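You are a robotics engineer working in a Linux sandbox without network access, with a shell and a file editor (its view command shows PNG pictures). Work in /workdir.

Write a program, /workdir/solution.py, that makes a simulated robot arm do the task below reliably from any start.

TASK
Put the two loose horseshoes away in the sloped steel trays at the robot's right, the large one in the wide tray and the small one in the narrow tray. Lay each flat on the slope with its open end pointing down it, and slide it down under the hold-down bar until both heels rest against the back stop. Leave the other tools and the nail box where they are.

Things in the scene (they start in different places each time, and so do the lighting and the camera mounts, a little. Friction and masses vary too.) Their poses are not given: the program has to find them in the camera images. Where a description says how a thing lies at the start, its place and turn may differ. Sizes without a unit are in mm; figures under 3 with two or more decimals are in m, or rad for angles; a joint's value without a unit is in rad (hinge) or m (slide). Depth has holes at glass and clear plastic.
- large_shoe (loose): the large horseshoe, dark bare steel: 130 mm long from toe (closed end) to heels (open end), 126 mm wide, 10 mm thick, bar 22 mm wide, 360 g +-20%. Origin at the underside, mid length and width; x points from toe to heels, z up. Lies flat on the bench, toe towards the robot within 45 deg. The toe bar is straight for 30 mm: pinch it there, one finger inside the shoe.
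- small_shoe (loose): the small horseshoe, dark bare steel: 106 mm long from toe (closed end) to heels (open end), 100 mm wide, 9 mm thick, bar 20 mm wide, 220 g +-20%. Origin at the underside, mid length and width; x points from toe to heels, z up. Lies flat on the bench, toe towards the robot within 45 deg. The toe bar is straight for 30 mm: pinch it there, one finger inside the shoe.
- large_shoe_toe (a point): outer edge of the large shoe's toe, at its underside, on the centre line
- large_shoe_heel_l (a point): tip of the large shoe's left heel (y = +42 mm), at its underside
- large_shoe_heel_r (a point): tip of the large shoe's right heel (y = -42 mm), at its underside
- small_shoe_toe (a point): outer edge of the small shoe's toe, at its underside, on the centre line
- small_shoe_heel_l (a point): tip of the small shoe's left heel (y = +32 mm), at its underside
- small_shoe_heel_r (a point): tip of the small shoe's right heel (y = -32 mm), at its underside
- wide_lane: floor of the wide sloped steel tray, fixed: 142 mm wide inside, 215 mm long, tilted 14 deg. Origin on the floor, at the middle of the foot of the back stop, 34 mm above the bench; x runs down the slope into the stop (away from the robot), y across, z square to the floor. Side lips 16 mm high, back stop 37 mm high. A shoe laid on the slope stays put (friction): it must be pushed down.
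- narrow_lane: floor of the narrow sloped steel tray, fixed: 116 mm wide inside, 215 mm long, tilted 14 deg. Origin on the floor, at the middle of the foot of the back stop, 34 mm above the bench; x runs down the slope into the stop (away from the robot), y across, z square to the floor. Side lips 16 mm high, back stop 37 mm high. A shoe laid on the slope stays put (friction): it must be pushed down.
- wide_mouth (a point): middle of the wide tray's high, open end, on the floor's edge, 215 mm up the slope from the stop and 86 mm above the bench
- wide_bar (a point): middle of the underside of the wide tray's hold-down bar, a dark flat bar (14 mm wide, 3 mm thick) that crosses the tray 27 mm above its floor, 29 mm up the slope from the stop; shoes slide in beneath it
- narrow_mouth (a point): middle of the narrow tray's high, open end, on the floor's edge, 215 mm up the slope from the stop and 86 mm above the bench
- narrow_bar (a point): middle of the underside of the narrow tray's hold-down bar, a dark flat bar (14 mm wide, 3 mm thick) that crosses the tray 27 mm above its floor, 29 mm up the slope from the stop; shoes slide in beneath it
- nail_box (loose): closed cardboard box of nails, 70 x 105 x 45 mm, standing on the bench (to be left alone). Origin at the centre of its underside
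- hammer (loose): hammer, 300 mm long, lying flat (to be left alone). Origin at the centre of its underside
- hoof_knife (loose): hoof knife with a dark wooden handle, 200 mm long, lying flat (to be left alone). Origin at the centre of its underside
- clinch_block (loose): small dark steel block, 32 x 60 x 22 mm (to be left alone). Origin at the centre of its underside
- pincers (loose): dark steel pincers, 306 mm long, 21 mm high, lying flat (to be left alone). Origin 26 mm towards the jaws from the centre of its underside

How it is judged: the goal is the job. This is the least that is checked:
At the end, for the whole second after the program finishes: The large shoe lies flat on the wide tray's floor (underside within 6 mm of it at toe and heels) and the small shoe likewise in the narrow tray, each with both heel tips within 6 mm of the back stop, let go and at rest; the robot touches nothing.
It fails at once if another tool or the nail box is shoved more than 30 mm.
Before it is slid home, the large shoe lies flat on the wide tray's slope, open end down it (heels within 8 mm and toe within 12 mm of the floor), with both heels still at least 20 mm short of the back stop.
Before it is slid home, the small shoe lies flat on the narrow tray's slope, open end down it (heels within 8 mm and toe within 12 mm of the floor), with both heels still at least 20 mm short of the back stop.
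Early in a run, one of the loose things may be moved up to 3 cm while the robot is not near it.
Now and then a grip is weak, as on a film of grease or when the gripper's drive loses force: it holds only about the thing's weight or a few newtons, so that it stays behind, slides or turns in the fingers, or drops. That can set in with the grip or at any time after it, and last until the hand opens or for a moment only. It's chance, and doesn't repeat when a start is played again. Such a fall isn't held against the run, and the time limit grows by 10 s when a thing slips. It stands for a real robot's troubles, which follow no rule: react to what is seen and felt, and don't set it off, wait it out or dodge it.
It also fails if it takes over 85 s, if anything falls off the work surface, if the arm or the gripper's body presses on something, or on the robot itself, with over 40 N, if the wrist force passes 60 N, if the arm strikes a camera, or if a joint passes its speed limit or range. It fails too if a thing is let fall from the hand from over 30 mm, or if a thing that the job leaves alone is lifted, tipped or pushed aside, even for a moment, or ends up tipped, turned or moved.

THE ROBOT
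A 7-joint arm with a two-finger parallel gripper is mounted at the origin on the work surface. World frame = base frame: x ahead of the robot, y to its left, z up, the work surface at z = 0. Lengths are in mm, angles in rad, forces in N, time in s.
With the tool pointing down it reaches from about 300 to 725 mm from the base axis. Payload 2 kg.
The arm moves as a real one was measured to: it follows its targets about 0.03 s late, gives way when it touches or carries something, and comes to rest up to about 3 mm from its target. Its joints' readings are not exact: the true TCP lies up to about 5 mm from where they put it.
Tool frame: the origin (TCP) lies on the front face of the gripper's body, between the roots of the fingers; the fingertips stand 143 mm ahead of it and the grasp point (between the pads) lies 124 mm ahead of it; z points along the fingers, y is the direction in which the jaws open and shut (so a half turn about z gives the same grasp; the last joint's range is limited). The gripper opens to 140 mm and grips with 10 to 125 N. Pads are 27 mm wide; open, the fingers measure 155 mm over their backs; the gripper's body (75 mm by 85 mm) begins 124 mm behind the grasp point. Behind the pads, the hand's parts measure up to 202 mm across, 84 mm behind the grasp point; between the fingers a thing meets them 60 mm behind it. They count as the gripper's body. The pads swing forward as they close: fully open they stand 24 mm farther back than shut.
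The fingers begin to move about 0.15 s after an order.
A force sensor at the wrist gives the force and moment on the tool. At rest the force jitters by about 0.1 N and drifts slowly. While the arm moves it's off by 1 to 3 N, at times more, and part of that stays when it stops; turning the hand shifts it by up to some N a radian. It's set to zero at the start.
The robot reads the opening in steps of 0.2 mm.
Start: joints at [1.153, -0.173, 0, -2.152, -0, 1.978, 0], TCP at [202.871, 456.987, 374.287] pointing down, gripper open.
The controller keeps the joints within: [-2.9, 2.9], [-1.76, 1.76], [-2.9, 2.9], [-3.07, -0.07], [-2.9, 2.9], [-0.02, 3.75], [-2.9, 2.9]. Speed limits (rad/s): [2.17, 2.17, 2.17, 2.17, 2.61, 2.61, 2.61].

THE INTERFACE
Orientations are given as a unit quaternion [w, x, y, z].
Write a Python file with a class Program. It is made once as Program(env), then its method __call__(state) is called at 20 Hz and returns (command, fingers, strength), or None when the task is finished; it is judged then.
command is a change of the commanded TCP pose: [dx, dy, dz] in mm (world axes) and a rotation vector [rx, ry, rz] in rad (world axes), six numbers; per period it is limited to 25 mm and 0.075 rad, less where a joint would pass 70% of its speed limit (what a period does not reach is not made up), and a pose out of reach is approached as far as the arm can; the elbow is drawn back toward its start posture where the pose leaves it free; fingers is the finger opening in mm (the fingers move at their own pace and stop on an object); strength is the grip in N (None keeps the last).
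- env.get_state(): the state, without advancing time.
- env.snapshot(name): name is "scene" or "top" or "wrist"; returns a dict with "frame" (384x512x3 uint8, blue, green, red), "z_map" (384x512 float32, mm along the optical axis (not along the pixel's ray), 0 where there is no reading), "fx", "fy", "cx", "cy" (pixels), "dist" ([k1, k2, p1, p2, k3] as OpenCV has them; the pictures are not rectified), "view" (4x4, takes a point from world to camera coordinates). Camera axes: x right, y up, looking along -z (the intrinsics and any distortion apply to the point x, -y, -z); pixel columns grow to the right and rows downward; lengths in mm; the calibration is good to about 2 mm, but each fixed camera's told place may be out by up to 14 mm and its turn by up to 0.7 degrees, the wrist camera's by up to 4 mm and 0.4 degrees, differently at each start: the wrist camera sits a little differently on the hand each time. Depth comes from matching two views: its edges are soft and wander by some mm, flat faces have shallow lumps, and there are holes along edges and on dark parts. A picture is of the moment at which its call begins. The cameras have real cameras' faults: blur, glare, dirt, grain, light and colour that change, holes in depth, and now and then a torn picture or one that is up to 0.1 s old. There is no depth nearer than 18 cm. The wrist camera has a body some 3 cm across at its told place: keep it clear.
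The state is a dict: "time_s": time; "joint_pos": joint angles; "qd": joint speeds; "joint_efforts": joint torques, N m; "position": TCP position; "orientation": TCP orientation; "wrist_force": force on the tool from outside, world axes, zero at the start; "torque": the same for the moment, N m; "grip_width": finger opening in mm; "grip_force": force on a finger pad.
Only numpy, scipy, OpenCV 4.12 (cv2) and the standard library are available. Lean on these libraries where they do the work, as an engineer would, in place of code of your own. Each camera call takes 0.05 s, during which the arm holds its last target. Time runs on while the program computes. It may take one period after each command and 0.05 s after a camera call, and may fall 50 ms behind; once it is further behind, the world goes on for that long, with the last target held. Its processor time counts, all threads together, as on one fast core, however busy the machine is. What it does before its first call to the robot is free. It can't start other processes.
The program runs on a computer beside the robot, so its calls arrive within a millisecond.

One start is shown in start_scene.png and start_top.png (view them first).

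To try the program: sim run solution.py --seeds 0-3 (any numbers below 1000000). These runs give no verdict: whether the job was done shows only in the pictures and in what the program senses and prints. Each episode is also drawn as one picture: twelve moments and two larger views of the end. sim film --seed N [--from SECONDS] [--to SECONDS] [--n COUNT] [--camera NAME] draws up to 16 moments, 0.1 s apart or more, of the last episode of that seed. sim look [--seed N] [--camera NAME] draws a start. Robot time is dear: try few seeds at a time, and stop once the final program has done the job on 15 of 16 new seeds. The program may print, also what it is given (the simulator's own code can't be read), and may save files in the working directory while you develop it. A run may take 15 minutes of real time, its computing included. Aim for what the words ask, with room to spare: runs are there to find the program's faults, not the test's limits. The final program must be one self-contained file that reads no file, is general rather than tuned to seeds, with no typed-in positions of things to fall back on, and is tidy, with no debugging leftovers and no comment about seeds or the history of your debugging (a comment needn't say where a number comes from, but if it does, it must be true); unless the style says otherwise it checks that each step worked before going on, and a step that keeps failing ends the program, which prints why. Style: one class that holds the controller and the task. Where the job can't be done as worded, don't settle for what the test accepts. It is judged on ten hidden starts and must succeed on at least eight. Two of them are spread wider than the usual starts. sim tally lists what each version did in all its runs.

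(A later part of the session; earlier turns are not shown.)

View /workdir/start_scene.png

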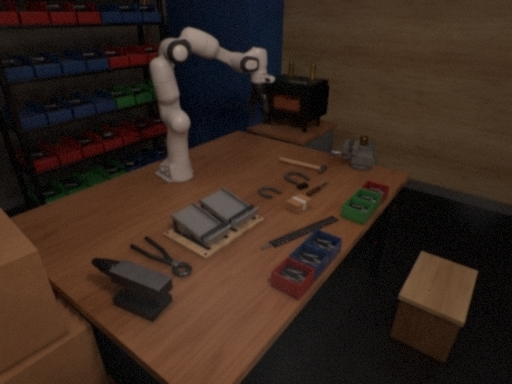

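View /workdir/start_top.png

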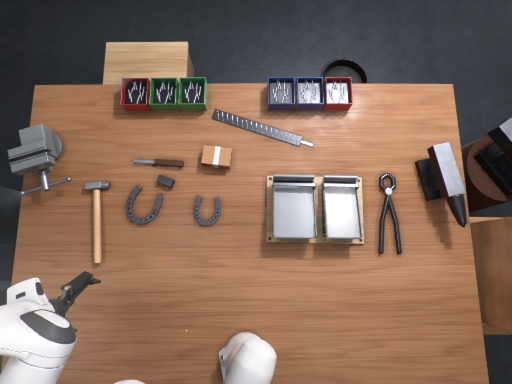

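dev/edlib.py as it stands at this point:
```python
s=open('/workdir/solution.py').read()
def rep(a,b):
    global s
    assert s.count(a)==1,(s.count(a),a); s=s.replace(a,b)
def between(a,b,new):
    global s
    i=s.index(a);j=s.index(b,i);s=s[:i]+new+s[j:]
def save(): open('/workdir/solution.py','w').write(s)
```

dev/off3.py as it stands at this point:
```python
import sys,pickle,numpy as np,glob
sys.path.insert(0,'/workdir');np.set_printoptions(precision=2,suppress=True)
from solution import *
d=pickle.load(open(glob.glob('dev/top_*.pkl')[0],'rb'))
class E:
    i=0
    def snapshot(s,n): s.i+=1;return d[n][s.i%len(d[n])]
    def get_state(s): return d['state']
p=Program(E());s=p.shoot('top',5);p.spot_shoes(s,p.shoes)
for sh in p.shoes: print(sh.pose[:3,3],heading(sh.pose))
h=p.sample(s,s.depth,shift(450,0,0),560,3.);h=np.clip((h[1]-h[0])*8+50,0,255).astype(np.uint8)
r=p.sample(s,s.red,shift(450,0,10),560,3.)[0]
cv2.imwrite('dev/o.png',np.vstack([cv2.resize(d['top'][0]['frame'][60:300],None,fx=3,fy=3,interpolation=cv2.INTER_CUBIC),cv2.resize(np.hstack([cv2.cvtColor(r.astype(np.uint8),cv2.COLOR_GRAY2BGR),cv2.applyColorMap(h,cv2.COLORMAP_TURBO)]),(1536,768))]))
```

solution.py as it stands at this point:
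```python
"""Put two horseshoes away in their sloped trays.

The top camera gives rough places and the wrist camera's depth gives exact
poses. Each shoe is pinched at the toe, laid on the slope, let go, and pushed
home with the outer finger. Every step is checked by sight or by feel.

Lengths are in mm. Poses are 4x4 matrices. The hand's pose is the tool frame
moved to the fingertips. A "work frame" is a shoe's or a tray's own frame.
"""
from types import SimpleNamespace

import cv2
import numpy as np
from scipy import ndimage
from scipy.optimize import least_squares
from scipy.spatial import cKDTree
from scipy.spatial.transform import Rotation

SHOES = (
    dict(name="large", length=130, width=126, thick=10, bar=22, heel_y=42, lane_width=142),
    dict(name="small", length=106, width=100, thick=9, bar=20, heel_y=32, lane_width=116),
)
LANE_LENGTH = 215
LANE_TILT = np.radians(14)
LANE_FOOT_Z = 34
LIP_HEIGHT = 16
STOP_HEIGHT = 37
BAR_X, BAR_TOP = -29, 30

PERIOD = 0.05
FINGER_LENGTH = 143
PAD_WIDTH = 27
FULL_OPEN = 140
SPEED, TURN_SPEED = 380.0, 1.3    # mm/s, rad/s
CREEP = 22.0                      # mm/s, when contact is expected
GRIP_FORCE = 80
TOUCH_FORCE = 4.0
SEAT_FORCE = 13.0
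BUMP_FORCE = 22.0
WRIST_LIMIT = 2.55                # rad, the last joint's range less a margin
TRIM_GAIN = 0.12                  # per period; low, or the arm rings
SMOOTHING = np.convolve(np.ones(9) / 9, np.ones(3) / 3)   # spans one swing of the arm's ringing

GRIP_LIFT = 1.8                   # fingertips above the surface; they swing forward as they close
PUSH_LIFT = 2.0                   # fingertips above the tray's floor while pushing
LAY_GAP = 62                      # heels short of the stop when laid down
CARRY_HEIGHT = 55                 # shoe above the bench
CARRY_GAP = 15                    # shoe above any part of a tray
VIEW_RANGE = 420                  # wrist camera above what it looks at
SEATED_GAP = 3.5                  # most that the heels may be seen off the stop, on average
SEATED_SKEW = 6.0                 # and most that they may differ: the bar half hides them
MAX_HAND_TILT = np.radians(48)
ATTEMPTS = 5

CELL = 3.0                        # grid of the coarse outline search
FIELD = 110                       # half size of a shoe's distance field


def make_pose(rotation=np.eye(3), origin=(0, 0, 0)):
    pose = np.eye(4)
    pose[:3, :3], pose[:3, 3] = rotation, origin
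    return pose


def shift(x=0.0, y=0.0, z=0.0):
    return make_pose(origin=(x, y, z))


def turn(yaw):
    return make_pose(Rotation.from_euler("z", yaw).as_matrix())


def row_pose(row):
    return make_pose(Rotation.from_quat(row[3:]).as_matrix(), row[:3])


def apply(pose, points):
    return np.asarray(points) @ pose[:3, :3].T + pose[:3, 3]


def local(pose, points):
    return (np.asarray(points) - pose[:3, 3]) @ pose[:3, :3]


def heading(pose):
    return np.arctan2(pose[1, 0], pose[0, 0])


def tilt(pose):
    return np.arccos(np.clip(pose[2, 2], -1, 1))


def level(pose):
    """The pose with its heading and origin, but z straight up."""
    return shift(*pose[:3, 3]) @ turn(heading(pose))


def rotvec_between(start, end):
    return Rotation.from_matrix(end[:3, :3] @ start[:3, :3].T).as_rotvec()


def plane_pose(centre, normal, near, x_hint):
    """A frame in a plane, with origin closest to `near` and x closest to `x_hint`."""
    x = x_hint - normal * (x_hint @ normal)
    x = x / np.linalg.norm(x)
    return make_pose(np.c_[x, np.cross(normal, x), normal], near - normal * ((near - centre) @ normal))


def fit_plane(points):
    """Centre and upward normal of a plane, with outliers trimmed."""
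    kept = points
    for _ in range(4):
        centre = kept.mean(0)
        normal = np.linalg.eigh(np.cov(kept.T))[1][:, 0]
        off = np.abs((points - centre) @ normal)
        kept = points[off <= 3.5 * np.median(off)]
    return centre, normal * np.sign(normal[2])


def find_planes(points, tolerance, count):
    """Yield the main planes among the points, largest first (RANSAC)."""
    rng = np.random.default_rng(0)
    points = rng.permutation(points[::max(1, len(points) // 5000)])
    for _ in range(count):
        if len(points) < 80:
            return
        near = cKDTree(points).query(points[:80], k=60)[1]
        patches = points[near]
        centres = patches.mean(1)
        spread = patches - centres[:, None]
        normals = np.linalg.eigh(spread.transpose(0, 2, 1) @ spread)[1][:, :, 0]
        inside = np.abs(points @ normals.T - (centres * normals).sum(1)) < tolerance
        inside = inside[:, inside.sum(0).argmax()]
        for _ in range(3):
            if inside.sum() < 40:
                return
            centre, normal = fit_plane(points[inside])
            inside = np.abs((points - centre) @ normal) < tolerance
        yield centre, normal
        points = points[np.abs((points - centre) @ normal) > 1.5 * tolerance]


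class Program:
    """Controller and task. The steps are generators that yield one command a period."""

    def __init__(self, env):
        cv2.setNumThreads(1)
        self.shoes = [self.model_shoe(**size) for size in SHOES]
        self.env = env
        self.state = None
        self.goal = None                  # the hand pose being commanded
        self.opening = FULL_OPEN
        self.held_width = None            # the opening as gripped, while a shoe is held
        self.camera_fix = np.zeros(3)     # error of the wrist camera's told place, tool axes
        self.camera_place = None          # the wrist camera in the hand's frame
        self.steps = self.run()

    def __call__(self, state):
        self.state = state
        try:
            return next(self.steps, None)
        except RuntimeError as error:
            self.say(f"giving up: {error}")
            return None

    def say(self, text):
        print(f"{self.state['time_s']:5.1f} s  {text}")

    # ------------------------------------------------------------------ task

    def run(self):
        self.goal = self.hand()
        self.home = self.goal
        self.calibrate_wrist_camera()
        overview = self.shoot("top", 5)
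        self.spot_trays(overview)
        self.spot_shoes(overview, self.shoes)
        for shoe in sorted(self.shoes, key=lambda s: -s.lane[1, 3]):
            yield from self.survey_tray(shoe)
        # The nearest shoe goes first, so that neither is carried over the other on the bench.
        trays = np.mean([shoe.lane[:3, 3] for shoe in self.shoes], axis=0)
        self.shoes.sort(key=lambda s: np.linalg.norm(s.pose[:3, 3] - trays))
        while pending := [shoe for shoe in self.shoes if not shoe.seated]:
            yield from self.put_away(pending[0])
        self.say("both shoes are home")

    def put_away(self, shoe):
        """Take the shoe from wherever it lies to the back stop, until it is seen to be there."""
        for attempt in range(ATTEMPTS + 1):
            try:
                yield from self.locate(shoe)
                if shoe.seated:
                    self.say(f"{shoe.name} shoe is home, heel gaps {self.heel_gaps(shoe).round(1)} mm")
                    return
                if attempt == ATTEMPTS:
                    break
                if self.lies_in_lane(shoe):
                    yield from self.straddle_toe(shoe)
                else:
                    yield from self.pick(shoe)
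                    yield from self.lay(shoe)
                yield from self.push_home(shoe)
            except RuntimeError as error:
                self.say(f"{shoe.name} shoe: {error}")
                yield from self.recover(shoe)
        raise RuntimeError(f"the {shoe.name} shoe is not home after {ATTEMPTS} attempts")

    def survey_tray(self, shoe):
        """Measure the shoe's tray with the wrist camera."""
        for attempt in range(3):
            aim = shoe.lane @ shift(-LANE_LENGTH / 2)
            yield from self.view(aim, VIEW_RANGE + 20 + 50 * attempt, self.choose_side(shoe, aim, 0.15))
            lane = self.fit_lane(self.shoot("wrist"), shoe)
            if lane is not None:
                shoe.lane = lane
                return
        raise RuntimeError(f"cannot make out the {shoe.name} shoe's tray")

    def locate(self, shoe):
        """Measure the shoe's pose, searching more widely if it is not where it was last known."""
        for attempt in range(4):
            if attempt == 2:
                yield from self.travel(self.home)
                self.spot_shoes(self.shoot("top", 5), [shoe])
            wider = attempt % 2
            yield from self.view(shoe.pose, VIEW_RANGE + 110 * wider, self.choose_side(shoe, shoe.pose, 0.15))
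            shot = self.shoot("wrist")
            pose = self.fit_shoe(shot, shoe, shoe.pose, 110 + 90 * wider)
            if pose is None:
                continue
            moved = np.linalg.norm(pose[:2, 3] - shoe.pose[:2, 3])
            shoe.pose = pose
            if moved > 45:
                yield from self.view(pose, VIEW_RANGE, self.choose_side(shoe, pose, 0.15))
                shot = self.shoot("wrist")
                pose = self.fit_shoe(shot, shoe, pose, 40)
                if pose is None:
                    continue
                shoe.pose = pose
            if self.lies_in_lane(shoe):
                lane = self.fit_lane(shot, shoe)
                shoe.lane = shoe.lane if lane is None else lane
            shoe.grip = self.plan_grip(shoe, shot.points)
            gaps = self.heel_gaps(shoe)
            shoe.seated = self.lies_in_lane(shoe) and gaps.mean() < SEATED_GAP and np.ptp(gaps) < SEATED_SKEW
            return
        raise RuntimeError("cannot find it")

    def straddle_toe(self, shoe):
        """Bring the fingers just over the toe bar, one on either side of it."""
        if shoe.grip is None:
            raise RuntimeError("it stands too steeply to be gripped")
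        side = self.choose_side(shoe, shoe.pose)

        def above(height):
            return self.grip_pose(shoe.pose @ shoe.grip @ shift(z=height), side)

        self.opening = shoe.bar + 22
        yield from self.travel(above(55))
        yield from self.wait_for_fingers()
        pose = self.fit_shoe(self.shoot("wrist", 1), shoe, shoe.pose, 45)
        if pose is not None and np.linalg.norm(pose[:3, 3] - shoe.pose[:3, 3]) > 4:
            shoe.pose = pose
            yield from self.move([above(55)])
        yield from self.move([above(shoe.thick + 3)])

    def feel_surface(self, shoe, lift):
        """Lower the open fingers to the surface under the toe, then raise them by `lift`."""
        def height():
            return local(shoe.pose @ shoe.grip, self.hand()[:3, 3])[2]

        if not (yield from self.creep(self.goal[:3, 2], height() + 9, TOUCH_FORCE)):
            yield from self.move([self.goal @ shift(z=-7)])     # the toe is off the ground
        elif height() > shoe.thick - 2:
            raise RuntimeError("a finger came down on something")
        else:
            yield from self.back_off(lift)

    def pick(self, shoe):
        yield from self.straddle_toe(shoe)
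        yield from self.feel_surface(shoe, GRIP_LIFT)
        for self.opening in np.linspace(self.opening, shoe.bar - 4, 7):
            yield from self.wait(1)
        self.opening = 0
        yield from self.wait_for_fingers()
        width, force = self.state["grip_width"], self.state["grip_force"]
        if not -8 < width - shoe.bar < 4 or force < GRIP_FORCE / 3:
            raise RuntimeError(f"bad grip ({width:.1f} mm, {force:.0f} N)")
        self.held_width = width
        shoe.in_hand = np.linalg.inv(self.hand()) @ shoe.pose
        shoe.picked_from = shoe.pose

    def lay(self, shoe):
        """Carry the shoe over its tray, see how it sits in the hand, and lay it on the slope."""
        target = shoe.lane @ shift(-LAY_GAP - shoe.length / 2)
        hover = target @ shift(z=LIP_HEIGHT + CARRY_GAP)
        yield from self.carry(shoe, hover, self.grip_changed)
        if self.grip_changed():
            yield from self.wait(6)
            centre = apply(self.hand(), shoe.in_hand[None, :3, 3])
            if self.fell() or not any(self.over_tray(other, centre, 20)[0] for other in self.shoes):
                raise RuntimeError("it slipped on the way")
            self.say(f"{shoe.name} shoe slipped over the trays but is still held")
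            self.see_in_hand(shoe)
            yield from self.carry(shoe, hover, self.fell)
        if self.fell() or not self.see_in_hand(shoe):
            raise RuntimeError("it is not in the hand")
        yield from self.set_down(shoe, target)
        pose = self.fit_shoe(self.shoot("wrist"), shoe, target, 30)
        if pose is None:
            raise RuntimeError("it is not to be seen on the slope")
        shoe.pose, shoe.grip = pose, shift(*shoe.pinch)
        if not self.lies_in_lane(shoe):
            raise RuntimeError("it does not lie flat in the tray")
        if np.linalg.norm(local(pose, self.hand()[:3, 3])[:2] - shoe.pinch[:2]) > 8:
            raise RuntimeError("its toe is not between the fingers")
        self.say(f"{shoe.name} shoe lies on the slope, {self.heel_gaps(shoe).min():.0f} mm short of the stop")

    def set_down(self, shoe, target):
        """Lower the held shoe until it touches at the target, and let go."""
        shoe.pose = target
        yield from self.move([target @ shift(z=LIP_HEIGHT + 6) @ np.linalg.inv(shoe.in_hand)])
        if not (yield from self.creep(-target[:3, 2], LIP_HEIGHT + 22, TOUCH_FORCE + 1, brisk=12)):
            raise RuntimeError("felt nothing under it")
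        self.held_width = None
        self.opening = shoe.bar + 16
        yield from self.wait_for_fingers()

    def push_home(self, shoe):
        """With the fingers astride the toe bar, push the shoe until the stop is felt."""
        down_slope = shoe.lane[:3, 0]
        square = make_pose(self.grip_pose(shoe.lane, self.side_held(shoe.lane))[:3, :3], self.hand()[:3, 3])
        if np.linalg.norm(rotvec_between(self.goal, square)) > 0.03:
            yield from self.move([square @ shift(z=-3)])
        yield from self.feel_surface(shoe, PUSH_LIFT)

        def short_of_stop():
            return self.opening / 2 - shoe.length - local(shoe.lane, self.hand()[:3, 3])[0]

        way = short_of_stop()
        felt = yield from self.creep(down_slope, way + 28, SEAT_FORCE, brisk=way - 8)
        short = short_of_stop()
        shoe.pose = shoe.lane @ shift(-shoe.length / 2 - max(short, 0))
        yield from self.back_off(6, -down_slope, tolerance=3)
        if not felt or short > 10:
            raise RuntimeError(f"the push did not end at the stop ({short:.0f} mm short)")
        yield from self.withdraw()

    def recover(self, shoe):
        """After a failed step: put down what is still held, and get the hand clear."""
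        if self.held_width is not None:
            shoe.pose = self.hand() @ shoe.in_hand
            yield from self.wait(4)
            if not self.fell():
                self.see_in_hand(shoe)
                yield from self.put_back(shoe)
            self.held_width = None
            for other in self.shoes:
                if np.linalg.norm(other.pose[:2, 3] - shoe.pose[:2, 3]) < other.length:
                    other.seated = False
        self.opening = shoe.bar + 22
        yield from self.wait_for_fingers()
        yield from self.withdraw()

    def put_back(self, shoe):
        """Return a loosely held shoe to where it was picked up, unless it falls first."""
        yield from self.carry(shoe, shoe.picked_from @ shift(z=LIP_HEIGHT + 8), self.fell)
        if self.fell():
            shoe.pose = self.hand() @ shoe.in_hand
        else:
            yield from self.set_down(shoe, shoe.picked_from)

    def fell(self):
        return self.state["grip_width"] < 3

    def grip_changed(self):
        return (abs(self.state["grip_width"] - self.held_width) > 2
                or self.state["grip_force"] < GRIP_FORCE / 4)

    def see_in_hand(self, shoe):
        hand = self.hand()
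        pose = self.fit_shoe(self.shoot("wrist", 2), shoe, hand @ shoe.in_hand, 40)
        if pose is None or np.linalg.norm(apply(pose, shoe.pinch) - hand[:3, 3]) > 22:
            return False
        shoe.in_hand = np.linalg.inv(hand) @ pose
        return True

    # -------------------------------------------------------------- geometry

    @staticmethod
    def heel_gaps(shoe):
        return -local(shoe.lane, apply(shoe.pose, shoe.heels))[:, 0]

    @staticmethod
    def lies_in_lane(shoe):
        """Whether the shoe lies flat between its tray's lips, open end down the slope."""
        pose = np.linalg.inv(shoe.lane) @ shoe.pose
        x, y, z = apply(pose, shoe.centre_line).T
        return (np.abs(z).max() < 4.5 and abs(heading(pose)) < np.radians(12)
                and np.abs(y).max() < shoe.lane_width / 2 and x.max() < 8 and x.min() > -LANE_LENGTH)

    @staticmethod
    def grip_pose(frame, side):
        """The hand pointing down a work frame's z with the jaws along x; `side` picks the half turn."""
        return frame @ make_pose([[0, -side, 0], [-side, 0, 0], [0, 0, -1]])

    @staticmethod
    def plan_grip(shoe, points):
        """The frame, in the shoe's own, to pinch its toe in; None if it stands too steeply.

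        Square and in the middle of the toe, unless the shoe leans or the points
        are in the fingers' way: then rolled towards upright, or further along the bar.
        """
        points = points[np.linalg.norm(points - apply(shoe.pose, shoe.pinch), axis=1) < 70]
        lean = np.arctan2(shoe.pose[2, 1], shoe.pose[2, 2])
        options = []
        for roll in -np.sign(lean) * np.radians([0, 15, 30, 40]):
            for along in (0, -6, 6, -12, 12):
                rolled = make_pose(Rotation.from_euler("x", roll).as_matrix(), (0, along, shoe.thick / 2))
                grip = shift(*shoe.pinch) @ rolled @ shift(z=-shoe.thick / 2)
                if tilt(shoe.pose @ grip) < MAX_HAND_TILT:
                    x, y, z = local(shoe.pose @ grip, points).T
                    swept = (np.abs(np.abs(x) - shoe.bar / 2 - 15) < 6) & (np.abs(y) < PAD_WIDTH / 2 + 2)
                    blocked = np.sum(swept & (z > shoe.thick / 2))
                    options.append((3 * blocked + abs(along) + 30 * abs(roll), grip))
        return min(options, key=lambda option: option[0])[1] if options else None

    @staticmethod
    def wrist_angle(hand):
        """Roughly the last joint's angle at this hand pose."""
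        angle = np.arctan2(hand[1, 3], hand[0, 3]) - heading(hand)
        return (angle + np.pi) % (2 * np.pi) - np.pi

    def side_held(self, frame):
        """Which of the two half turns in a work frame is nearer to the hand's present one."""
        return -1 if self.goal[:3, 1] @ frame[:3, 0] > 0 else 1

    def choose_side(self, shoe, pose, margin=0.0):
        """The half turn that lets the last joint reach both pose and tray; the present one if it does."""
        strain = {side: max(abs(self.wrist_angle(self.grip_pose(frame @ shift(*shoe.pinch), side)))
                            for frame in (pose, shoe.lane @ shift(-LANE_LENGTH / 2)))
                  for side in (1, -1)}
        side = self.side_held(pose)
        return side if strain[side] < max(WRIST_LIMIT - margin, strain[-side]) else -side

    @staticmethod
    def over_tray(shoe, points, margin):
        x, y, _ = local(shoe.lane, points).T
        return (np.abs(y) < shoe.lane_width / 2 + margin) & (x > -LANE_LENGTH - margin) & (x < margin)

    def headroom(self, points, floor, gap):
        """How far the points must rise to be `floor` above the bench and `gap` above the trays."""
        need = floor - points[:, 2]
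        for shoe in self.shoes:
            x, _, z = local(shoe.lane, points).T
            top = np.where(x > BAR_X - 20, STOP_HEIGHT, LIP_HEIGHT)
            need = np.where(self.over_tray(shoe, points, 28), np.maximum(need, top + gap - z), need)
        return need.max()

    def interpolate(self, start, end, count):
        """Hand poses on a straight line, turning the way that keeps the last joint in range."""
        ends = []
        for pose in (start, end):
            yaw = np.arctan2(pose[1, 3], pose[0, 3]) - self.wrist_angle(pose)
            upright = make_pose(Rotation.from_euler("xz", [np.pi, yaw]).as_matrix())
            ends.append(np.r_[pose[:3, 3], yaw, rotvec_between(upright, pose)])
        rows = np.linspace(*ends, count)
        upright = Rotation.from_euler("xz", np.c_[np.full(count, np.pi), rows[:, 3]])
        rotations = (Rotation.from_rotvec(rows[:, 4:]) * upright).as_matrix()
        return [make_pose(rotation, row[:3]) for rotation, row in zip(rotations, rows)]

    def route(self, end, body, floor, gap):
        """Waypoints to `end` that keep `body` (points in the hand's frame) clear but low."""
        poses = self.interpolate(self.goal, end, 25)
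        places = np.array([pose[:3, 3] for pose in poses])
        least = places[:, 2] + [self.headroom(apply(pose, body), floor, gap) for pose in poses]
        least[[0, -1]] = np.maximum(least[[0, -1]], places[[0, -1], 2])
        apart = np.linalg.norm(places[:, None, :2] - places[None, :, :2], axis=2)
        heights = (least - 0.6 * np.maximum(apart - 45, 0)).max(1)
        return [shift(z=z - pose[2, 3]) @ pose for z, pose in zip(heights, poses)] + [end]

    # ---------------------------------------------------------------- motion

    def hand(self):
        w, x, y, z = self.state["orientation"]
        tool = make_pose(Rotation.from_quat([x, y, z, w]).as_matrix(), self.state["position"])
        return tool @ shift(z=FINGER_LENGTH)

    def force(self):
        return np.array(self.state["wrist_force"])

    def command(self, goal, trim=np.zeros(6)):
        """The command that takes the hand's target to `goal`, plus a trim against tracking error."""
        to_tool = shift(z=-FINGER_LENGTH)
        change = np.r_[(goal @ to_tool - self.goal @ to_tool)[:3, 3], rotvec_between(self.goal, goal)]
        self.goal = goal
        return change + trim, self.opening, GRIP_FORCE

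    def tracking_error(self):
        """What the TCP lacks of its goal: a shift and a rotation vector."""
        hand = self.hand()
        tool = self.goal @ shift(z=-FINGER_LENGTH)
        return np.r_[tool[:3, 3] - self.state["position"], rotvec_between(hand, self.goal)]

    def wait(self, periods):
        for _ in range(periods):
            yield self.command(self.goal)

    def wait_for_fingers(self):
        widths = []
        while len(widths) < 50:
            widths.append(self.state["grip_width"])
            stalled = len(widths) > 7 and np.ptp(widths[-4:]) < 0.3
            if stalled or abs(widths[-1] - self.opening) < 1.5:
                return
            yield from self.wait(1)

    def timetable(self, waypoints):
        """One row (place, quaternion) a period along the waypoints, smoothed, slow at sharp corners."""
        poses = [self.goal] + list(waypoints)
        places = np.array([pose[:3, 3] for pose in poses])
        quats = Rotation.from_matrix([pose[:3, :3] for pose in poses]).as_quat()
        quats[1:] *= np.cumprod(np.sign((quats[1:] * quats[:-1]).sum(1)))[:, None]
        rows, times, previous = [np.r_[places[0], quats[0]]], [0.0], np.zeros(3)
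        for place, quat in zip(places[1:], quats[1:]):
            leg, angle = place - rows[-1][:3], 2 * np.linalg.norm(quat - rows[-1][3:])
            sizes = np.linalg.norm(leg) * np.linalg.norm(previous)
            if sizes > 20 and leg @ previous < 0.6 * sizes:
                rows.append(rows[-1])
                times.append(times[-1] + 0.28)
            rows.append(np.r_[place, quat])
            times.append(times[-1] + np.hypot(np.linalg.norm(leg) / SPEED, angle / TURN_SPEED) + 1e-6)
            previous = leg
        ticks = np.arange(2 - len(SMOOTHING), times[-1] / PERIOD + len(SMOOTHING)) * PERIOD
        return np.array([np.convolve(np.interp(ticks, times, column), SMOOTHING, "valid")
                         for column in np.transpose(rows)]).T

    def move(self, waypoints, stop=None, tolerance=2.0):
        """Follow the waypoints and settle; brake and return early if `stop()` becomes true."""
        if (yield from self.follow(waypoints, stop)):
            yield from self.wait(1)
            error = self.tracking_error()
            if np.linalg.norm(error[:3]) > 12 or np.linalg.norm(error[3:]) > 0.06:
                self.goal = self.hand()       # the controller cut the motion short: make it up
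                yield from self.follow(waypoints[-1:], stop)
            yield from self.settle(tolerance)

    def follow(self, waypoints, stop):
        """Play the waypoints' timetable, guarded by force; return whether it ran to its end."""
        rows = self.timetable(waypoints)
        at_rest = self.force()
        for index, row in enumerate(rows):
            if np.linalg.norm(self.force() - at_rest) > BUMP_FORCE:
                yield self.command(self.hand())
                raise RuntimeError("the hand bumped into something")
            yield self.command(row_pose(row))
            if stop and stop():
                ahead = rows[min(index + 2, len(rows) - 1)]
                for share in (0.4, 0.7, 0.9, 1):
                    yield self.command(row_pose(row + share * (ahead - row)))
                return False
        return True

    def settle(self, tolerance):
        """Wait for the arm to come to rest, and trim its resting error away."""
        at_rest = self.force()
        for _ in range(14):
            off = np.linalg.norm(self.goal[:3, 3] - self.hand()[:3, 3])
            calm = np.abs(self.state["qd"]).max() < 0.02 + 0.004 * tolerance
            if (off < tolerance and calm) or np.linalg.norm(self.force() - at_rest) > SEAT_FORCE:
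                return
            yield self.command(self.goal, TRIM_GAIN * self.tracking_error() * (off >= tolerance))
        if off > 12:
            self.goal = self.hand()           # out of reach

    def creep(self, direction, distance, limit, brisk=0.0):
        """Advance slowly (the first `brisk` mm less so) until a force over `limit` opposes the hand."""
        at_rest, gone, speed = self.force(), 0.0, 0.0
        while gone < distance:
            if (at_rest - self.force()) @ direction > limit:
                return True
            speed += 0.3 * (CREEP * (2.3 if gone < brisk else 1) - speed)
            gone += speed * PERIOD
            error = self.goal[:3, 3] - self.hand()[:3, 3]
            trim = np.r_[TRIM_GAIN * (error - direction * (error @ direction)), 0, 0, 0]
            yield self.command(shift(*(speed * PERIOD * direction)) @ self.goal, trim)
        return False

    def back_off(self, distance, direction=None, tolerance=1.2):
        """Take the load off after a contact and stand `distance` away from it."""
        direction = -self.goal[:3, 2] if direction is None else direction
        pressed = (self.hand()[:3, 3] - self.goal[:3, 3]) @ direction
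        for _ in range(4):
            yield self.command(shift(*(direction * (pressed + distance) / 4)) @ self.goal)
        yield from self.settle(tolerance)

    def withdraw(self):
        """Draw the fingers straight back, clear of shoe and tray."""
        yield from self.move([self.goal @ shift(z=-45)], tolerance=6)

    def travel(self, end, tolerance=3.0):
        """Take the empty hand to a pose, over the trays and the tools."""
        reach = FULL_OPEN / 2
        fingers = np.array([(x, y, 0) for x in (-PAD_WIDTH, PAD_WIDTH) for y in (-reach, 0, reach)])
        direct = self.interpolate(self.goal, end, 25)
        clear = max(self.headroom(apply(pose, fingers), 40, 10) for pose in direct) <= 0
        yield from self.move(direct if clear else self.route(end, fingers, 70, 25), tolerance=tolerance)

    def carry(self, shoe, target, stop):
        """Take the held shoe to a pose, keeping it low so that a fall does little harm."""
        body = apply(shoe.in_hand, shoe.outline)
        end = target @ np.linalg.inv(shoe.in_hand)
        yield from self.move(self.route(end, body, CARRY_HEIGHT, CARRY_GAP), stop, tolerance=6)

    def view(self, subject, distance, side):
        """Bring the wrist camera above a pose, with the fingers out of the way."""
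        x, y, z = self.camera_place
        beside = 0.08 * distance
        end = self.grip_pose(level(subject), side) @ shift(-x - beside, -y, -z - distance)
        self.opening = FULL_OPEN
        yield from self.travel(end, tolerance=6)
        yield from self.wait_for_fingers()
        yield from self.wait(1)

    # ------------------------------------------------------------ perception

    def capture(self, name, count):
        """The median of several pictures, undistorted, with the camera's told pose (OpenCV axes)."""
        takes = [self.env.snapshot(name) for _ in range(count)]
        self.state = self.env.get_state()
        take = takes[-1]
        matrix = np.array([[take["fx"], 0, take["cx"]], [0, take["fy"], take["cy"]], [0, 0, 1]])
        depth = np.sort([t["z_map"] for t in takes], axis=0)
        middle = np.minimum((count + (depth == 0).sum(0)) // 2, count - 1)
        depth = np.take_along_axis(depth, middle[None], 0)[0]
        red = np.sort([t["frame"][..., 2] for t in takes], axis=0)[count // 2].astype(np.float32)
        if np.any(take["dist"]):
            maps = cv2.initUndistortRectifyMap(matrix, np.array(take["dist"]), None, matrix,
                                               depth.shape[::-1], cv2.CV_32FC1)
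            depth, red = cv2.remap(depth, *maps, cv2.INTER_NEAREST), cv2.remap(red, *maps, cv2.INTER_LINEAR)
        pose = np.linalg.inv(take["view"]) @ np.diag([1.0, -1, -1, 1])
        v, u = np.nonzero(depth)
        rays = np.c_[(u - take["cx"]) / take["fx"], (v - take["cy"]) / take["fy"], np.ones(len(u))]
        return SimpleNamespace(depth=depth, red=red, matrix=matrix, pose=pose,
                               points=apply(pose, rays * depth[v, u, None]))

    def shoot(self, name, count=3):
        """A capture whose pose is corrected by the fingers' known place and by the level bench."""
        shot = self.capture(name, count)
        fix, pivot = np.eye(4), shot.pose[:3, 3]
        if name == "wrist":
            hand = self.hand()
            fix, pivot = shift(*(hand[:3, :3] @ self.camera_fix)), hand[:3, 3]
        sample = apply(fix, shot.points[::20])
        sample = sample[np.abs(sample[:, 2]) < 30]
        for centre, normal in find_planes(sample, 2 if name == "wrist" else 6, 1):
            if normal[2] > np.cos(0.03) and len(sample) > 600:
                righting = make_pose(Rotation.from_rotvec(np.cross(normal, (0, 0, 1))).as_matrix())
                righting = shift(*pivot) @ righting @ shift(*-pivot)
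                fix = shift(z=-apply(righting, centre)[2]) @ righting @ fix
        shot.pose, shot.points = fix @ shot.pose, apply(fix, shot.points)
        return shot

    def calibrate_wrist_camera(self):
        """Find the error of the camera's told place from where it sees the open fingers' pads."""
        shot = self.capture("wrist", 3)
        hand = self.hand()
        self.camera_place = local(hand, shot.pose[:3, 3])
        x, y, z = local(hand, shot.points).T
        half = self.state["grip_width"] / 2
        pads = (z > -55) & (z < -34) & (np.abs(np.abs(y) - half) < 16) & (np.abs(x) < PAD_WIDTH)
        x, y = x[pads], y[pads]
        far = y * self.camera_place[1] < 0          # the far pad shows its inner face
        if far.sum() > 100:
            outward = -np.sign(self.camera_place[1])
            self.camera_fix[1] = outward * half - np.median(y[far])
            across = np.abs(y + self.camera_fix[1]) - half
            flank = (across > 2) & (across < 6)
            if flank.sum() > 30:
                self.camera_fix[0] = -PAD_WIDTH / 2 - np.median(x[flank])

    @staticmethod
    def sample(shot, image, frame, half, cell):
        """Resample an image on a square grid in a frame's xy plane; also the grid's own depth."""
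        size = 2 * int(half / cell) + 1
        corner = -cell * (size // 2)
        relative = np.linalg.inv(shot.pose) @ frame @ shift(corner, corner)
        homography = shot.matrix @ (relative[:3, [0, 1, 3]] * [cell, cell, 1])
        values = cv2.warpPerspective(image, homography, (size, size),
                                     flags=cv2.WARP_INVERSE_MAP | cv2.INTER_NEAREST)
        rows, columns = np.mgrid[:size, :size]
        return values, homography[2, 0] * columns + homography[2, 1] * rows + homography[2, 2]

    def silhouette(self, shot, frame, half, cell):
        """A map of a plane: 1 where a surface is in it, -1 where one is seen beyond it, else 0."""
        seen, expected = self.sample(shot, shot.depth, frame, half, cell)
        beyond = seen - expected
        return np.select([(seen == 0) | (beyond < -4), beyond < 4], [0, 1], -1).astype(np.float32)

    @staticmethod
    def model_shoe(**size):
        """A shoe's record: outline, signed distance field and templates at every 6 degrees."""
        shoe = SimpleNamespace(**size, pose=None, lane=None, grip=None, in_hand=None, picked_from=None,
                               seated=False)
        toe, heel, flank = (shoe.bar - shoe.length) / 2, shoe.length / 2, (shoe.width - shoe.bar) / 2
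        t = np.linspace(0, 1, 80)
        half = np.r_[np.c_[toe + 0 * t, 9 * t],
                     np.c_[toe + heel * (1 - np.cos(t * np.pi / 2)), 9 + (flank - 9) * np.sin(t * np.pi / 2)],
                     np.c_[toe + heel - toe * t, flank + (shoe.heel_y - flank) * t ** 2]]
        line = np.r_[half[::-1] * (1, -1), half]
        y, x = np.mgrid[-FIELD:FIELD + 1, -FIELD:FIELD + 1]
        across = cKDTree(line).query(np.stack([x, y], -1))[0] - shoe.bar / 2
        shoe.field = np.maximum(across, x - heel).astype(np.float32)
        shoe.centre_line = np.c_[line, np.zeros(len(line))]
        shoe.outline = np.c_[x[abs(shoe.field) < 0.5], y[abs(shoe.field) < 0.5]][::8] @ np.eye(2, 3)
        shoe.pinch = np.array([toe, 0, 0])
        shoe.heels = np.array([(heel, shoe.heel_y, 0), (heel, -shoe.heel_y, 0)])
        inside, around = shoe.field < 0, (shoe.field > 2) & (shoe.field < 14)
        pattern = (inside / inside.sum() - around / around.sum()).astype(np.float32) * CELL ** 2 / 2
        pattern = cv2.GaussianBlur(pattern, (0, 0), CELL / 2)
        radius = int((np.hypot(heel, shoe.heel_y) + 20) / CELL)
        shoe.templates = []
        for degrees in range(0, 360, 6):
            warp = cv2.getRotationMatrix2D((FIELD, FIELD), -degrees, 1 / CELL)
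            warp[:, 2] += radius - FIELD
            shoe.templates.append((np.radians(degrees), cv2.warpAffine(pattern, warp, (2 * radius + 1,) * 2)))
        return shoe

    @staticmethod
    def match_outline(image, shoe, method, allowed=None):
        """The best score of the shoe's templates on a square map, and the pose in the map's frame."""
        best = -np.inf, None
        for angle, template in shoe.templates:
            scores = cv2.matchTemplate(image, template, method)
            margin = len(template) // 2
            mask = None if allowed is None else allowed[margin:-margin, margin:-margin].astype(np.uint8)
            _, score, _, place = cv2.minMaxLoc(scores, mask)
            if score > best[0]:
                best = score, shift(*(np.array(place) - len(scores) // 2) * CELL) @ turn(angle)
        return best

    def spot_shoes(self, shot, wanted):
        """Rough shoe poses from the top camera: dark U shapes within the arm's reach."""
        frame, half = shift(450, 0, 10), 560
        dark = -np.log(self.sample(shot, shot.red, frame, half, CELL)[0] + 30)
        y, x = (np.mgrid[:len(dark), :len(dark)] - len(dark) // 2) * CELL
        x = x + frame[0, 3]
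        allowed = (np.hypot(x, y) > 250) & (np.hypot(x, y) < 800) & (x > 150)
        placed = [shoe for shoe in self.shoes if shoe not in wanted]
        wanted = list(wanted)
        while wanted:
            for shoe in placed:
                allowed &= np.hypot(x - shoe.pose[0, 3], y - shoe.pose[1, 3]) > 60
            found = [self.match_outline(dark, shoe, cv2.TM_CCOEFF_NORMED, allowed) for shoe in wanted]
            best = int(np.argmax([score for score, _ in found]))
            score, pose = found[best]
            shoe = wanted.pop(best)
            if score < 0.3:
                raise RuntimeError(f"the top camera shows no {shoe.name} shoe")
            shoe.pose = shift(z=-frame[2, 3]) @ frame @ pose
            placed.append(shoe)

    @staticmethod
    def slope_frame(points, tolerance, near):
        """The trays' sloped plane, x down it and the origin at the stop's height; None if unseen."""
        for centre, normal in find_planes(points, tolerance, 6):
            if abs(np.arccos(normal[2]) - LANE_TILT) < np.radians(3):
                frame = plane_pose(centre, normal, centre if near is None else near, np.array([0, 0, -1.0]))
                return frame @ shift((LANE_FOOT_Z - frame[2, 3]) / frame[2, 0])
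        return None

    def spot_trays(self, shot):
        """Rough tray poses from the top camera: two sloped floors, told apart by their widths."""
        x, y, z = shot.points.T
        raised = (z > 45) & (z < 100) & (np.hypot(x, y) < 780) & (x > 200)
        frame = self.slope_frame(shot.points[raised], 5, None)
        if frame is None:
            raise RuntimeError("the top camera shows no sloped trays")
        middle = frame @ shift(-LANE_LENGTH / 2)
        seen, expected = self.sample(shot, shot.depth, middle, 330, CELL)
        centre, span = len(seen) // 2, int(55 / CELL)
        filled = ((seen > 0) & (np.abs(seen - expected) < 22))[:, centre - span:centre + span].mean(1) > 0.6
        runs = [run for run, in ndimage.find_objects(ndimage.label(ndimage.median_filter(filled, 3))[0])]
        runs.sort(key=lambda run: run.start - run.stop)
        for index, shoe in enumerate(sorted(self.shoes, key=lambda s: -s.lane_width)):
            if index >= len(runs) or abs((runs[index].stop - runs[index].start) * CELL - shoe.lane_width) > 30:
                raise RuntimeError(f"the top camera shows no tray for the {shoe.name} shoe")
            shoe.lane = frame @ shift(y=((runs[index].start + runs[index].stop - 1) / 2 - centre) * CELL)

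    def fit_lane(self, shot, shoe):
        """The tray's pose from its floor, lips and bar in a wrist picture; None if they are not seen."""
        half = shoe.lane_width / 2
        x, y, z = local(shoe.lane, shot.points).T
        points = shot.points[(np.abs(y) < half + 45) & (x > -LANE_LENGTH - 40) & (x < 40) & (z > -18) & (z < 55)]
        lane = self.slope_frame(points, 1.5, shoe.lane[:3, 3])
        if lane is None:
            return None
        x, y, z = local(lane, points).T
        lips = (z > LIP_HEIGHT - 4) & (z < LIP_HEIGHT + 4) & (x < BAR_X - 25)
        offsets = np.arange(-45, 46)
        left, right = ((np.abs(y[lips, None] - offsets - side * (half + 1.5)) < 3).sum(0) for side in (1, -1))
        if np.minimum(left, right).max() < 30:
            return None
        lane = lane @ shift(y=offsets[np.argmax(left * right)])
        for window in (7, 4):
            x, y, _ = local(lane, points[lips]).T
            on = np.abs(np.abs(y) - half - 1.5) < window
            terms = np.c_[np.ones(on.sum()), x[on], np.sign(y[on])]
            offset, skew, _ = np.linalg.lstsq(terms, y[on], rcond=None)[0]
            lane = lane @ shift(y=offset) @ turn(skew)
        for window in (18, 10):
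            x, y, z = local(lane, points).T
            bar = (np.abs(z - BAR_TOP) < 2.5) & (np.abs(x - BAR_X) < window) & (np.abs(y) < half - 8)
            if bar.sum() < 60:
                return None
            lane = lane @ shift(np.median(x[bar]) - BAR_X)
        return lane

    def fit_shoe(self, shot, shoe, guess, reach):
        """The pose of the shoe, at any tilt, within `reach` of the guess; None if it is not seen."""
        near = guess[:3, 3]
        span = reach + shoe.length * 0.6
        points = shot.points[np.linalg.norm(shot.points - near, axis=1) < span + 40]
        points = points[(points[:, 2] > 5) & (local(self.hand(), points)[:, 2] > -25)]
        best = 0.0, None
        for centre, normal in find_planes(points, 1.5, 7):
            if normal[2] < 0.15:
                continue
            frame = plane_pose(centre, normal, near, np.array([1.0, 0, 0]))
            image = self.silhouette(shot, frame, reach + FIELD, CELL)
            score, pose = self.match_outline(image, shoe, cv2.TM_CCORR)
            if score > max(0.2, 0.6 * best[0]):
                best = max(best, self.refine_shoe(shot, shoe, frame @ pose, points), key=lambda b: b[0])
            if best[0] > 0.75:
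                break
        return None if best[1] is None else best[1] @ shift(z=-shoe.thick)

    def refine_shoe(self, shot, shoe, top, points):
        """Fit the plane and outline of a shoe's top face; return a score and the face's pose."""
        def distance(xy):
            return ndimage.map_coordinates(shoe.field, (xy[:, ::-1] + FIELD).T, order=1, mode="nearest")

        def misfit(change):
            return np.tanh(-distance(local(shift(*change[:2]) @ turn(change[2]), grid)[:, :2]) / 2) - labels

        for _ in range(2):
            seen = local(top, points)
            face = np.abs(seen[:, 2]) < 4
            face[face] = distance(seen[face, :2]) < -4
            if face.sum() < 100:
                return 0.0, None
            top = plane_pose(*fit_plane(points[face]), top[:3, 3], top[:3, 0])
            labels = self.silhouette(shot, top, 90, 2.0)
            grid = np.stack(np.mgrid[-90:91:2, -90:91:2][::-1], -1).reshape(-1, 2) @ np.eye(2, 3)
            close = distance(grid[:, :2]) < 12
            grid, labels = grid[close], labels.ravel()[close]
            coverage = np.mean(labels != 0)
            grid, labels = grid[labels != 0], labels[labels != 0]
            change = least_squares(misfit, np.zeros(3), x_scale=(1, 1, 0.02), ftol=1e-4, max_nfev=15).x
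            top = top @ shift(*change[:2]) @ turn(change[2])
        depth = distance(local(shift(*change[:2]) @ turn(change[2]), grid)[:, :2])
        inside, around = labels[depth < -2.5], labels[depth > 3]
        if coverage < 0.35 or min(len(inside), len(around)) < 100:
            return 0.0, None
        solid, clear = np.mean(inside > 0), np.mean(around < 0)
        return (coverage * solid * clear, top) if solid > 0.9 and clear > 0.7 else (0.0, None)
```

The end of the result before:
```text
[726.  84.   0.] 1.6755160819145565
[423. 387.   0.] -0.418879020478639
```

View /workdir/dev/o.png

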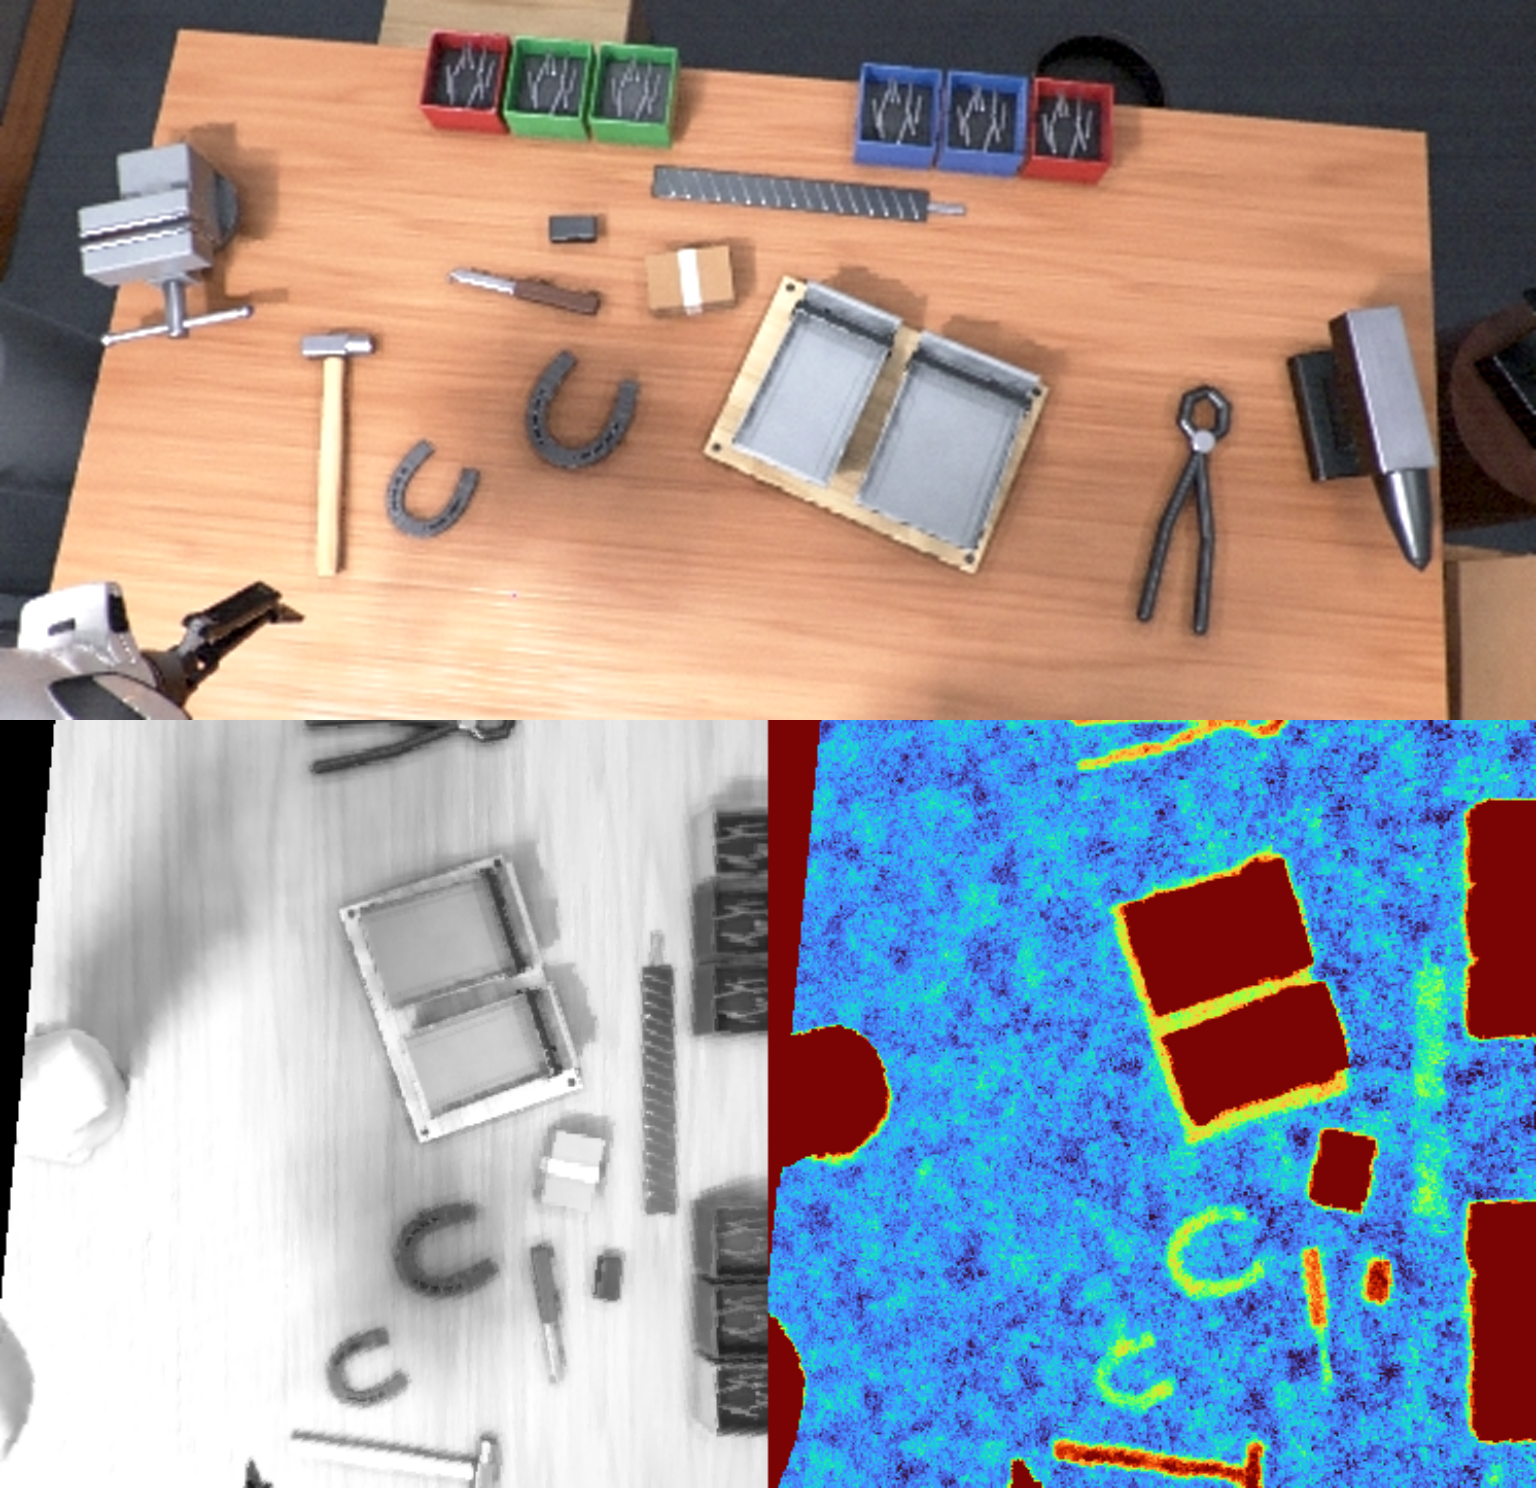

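```bash
cd /workdir; cat > dev/ed5.py <<'E'
from edlib import *
rep('''        overview = self.shoot("top", 5)
        self.spot_trays(overview)
        self.spot_shoes(overview, self.shoes)
''','''        self.overview = self.shoot("top", 5)
        self.spot_trays()
        self.spot_shoes(self.shoes)
''')
rep('''        self.goal = self.hand()
        self.home = self.goal
''','''        self.goal = self.home = self.hand()
''')
rep('''        self.opening = FULL_OPEN
        self.held_width''','''        self.home = None                  # the start pose, out of the top camera's way
        self.overview = None              # the latest picture from the top camera
        self.opening = FULL_OPEN
        self.held_width''')
between("    def locate(","            moved = ",'''    def locate(self, shoe):
        """Measure the shoe's pose, searching more widely if it is not where it was last known."""
        for attempt in range(4):
            if attempt == 2:
                if shoe.picked_from is None:
                    shoe.ruled_out.append(shoe.pose)
                else:
                    yield from self.travel(self.home)
                    self.overview = self.shoot("top", 5)
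                self.spot_shoes([shoe])
            wider = attempt % 2
            side = self.choose_side(shoe, shoe.pose, 0.15)
            yield from self.view(shoe.pose, VIEW_RANGE + 70 * wider, side, slant=0.3 * wider)
            shot = self.shoot("wrist")
            pose = self.fit_shoe(shot, shoe, shoe.pose, 110 + 90 * wider)
            if pose is None:
                continue
''')
between("            if moved > 45:","            if self.lies_in_lane(shoe):\n                lane",'''            if moved > 45:
                yield from self.view(pose, VIEW_RANGE, self.choose_side(shoe, pose, 0.15))
                shot = self.shoot("wrist")
                pose = self.fit_shoe(shot, shoe, pose, 40)
                shoe.pose = shoe.pose if pose is None else pose
''')
between("    def view(","        self.opening = FULL_OPEN\n        yield from self.travel(end",'''    def view(self, subject, distance, side, slant=0.0):
        """Bring the wrist camera above a pose, fingers out of the way; `slant` leans it off the trays."""
        away = subject[:3, 3] - self.trays_centre()
        axis = np.cross((0, 0, 1), away) / max(np.linalg.norm(away[:2]), 1)
        frame = make_pose(Rotation.from_rotvec(slant * axis).as_matrix(), subject[:3, 3]) @ turn(heading(subject))
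        x, y, z = self.camera_place
        beside = 0.08 * distance
        end = self.grip_pose(frame, side) @ shift(-x - beside, -y, -z - distance)
''')
between('def level(','def rotvec_between','')
rep('''        trays = np.mean([shoe.lane[:3, 3] for shoe in self.shoes], axis=0)
        self.shoes.sort(key=lambda s: np.linalg.norm(s.pose[:3, 3] - trays))
''','''        trays = self.trays_centre()
        self.shoes.sort(key=lambda s: np.linalg.norm(s.pose[:3, 3] - trays))
''')
rep('''    @staticmethod
    def heel_gaps''','''    def trays_centre(self):
        return np.mean([apply(shoe.lane, (-LANE_LENGTH / 2, 0, 0)) for shoe in self.shoes], axis=0)

    @staticmethod
    def heel_gaps''')
rep("                               seated=False)","                               ruled_out=[], seated=False)")
rep("def match_outline(image, shoe, method, allowed=None):","def match_outline(image, shoe, allowed=None):")
rep("template, method)","template, cv2.TM_CCORR)")
rep("self.match_outline(image, shoe, cv2.TM_CCORR)","self.match_outline(image, shoe)")
between("    def spot_shoes","    @staticmethod\n    def slope_frame",'''    def spot_shoes(self, wanted):
        """Rough shoe poses from the top camera: dark, raised U shapes within the arm's reach."""
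        shot, frame, half = self.overview, shift(450, 130, 10), 630
        dark = -np.log(self.sample(shot, shot.red, frame, half, CELL)[0] + 30)
        seen, expected = self.sample(shot, shot.depth, frame, half, CELL)
        height = cv2.medianBlur(np.where(seen > 0, expected - seen, 0).astype(np.float32), 3)
        wider_than_bar = cv2.getStructuringElement(cv2.MORPH_ELLIPSE, (13, 13))
        bars = sum(np.minimum(cv2.morphologyEx(image, cv2.MORPH_TOPHAT, wider_than_bar) / full, 1)
                   for image, full in ((dark, 0.45), (height, 9)))
        y, x = (np.mgrid[:len(bars), :len(bars)] - len(bars) // 2) * CELL + frame[1::-1, 3, None, None]
        in_reach = (np.hypot(x, y) > 250) & (np.hypot(x, y) < 800) & (x > 150)

        def best_match(shoe):
            allowed = in_reach.copy()
            for pose in shoe.ruled_out + [other.pose for other in self.shoes if other not in wanted]:
                allowed &= np.hypot(x - pose[0, 3], y - pose[1, 3]) > 60
            return self.match_outline(bars, shoe, allowed)

        found = {shoe.name: best_match(shoe) for shoe in wanted}
        wanted = sorted(wanted, key=lambda shoe: found[shoe.name][0])
        while wanted:
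            shoe = wanted[-1]
            score, pose = found[shoe.name]
            if any(np.linalg.norm((frame @ pose - other.pose)[:2, 3]) < 60
                   for other in self.shoes if other not in wanted):
                score, pose = best_match(shoe)
            if score < 0.15:
                raise RuntimeError(f"the top camera shows no {shoe.name} shoe")
            shoe.pose = shift(z=-frame[2, 3]) @ frame @ pose
            wanted.pop()

''')
rep('''    def spot_trays(self, shot):
        """Rough tray poses from the top camera: two sloped floors, told apart by their widths."""
''','''    def spot_trays(self):
        """Rough tray poses from the top camera: two sloped floors, told apart by their widths."""
        shot = self.overview
''')
save()
E
python3 dev/ed5.py; cat > dev/off4.py <<'E'
import sys,pickle,numpy as np,glob,time
sys.path.insert(0,'/workdir');np.set_printoptions(precision=2,suppress=True,linewidth=200)
from solution import *
p=Program(None);M=Program.match_outline;sc=[]
def mo(*a): r=M(*a);sc.append(r[0]);return r
p.match_outline=mo
def test(n,shot,truth):
    p.overview=shot;sc.clear();t=time.process_time()
    for s in p.shoes:s.ruled_out=[]
    p.spot_shoes(p.shoes);t=time.process_time()-t
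    err=[np.linalg.norm(s.pose[:2,3]-truth[s.name][:2]) for s in p.shoes if s.name in truth];a=list(sc);sc.clear()
    P=[s.pose for s in p.shoes]
    for s,q in zip(p.shoes,P):
        s.ruled_out=[q];p.spot_shoes([s]);s.pose=q
    # the tray profile
    p.spot_trays()
    print(n,np.array(a),'next',np.array(sc),'err',np.array(err),round(t,2))
d=pickle.load(open(glob.glob('dev/top_*.pkl')[0],'rb'))
class E:
    i=0
    def snapshot(s,n): s.i+=1;return d[n][s.i%len(d[n])]
    def get_state(s): return d['state']
p.env=E();test('s10',p.shoot('top',5),dict(large=np.array([540,215]),small=np.array([423,387])))
for f in sorted(glob.glob('dev/log_*.pkl')):
    _,S=pickle.load(open(f,'rb'));truth={}
    for s in S:
        for name,g,reach,r in s['fits']:
            if r is not None: truth.setdefault(name,r[:2,3])
    s=S[0];dd=s['depth'];v,u=np.nonzero(dd);K=s['matrix'];z=dd[v,u]
    test(f,SimpleNamespace(depth=dd,red=s['red'].astype(np.float32),matrix=K,pose=s['pose'],points=apply(s['pose'],np.c_[(u-K[0,2])/K[0,0]*z,(v-K[1,2])/K[1,1]*z,z])),truth)
E
OMP_NUM_THREADS=1 python3 dev/off4.py
```

```text
s10 [0.59 0.64] next [0.32 0.29] err [6.32 5.  ] 0.54
dev/log_0.pkl [0.49 0.57] next [0.24 0.25] err [17.   15.01] 0.67
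dev/log_1.pkl [0.59 0.65] next [0.23 0.24] err [22.51  6.7 ] 0.59
dev/log_10.pkl [0.44 0.43] next [0.18 0.22] err [24.61  6.95] 0.66
dev/log_11.pkl [0.52 0.5 ] next [0.25 0.27] err [26.08  8.37] 0.56
dev/log_12.pkl [0.54 0.56] next [0.22 0.26] err [13.86 13.54] 0.45
dev/log_13.pkl [0.57 0.58] next [0.23 0.34] err [29.69  8.81] 0.49
dev/log_2.pkl [0.52 0.55] next [0.25 0.24] err [20.24  5.19] 0.45
dev/log_3.pkl [0.64 0.54] next [0.33 0.27] err [ 5.15 29.84] 0.47
dev/log_4.pkl [0.66 0.65] next [0.25 0.29] err [17.    5.18] 0.49
dev/log_5.pkl [0.58 0.56] next [0.27 0.31] err [16.04  4.5 ] 0.38
dev/log_6.pkl [0.58 0.56] next [0.27 0.31] err [16.16  4.54] 0.48
dev/log_7.pkl [0.61 0.63] next [0.24 0.23] err [22.54  6.58] 0.44
dev/log_8.pkl [0.59 0.56] next [0.26 0.32] err [16.21  4.54] 0.69
dev/log_9.pkl [0.54 0.52] next [0.24 0.29] err [ 4.85 27.21] 0.63
```

```bash
cd /workdir; sed 's/^        runs.sort(key=lambda run: run.start - run.stop)/&; print([((r.stop-r.start)*3,r.start) for r in runs], frame[:2,3])/' solution.py > dev/solp.py; sed 's/from solution/from solp/' dev/off4.py > dev/off5.py; OMP_NUM_THREADS=1 python3 dev/off5.py | grep '^\['
```

```text
[(150, 59), (126, 119)] [ 659.95 -193.08]
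[(150, 58), (126, 119)] [ 646.29 -238.22]
[(153, 59), (126, 121)] [ 633.25 -148.52]
[(150, 112), (129, 57)] [ 560.08 -336.97]
[(153, 60), (126, 120)] [ 632.58 -218.91]
[(150, 111), (126, 59)] [679.8  -91.59]
[(147, 110), (126, 58)] [ 649.89 -279.6 ]
[(150, 60), (123, 121)] [ 638.04 -227.46]
[(159, 57), (123, 120)] [ 595.95 -339.93]
[(153, 58), (129, 119)] [ 641.64 -284.6 ]
[(150, 111), (126, 59)] [ 603.3  -222.51]
[(150, 111), (126, 59)] [ 603.3  -222.51]
[(150, 60), (123, 121)] [ 633.63 -147.22]
[(150, 111), (126, 59)] [ 602.55 -220.65]
[(153, 59), (126, 120)] [ 652.14 -231.39]
```

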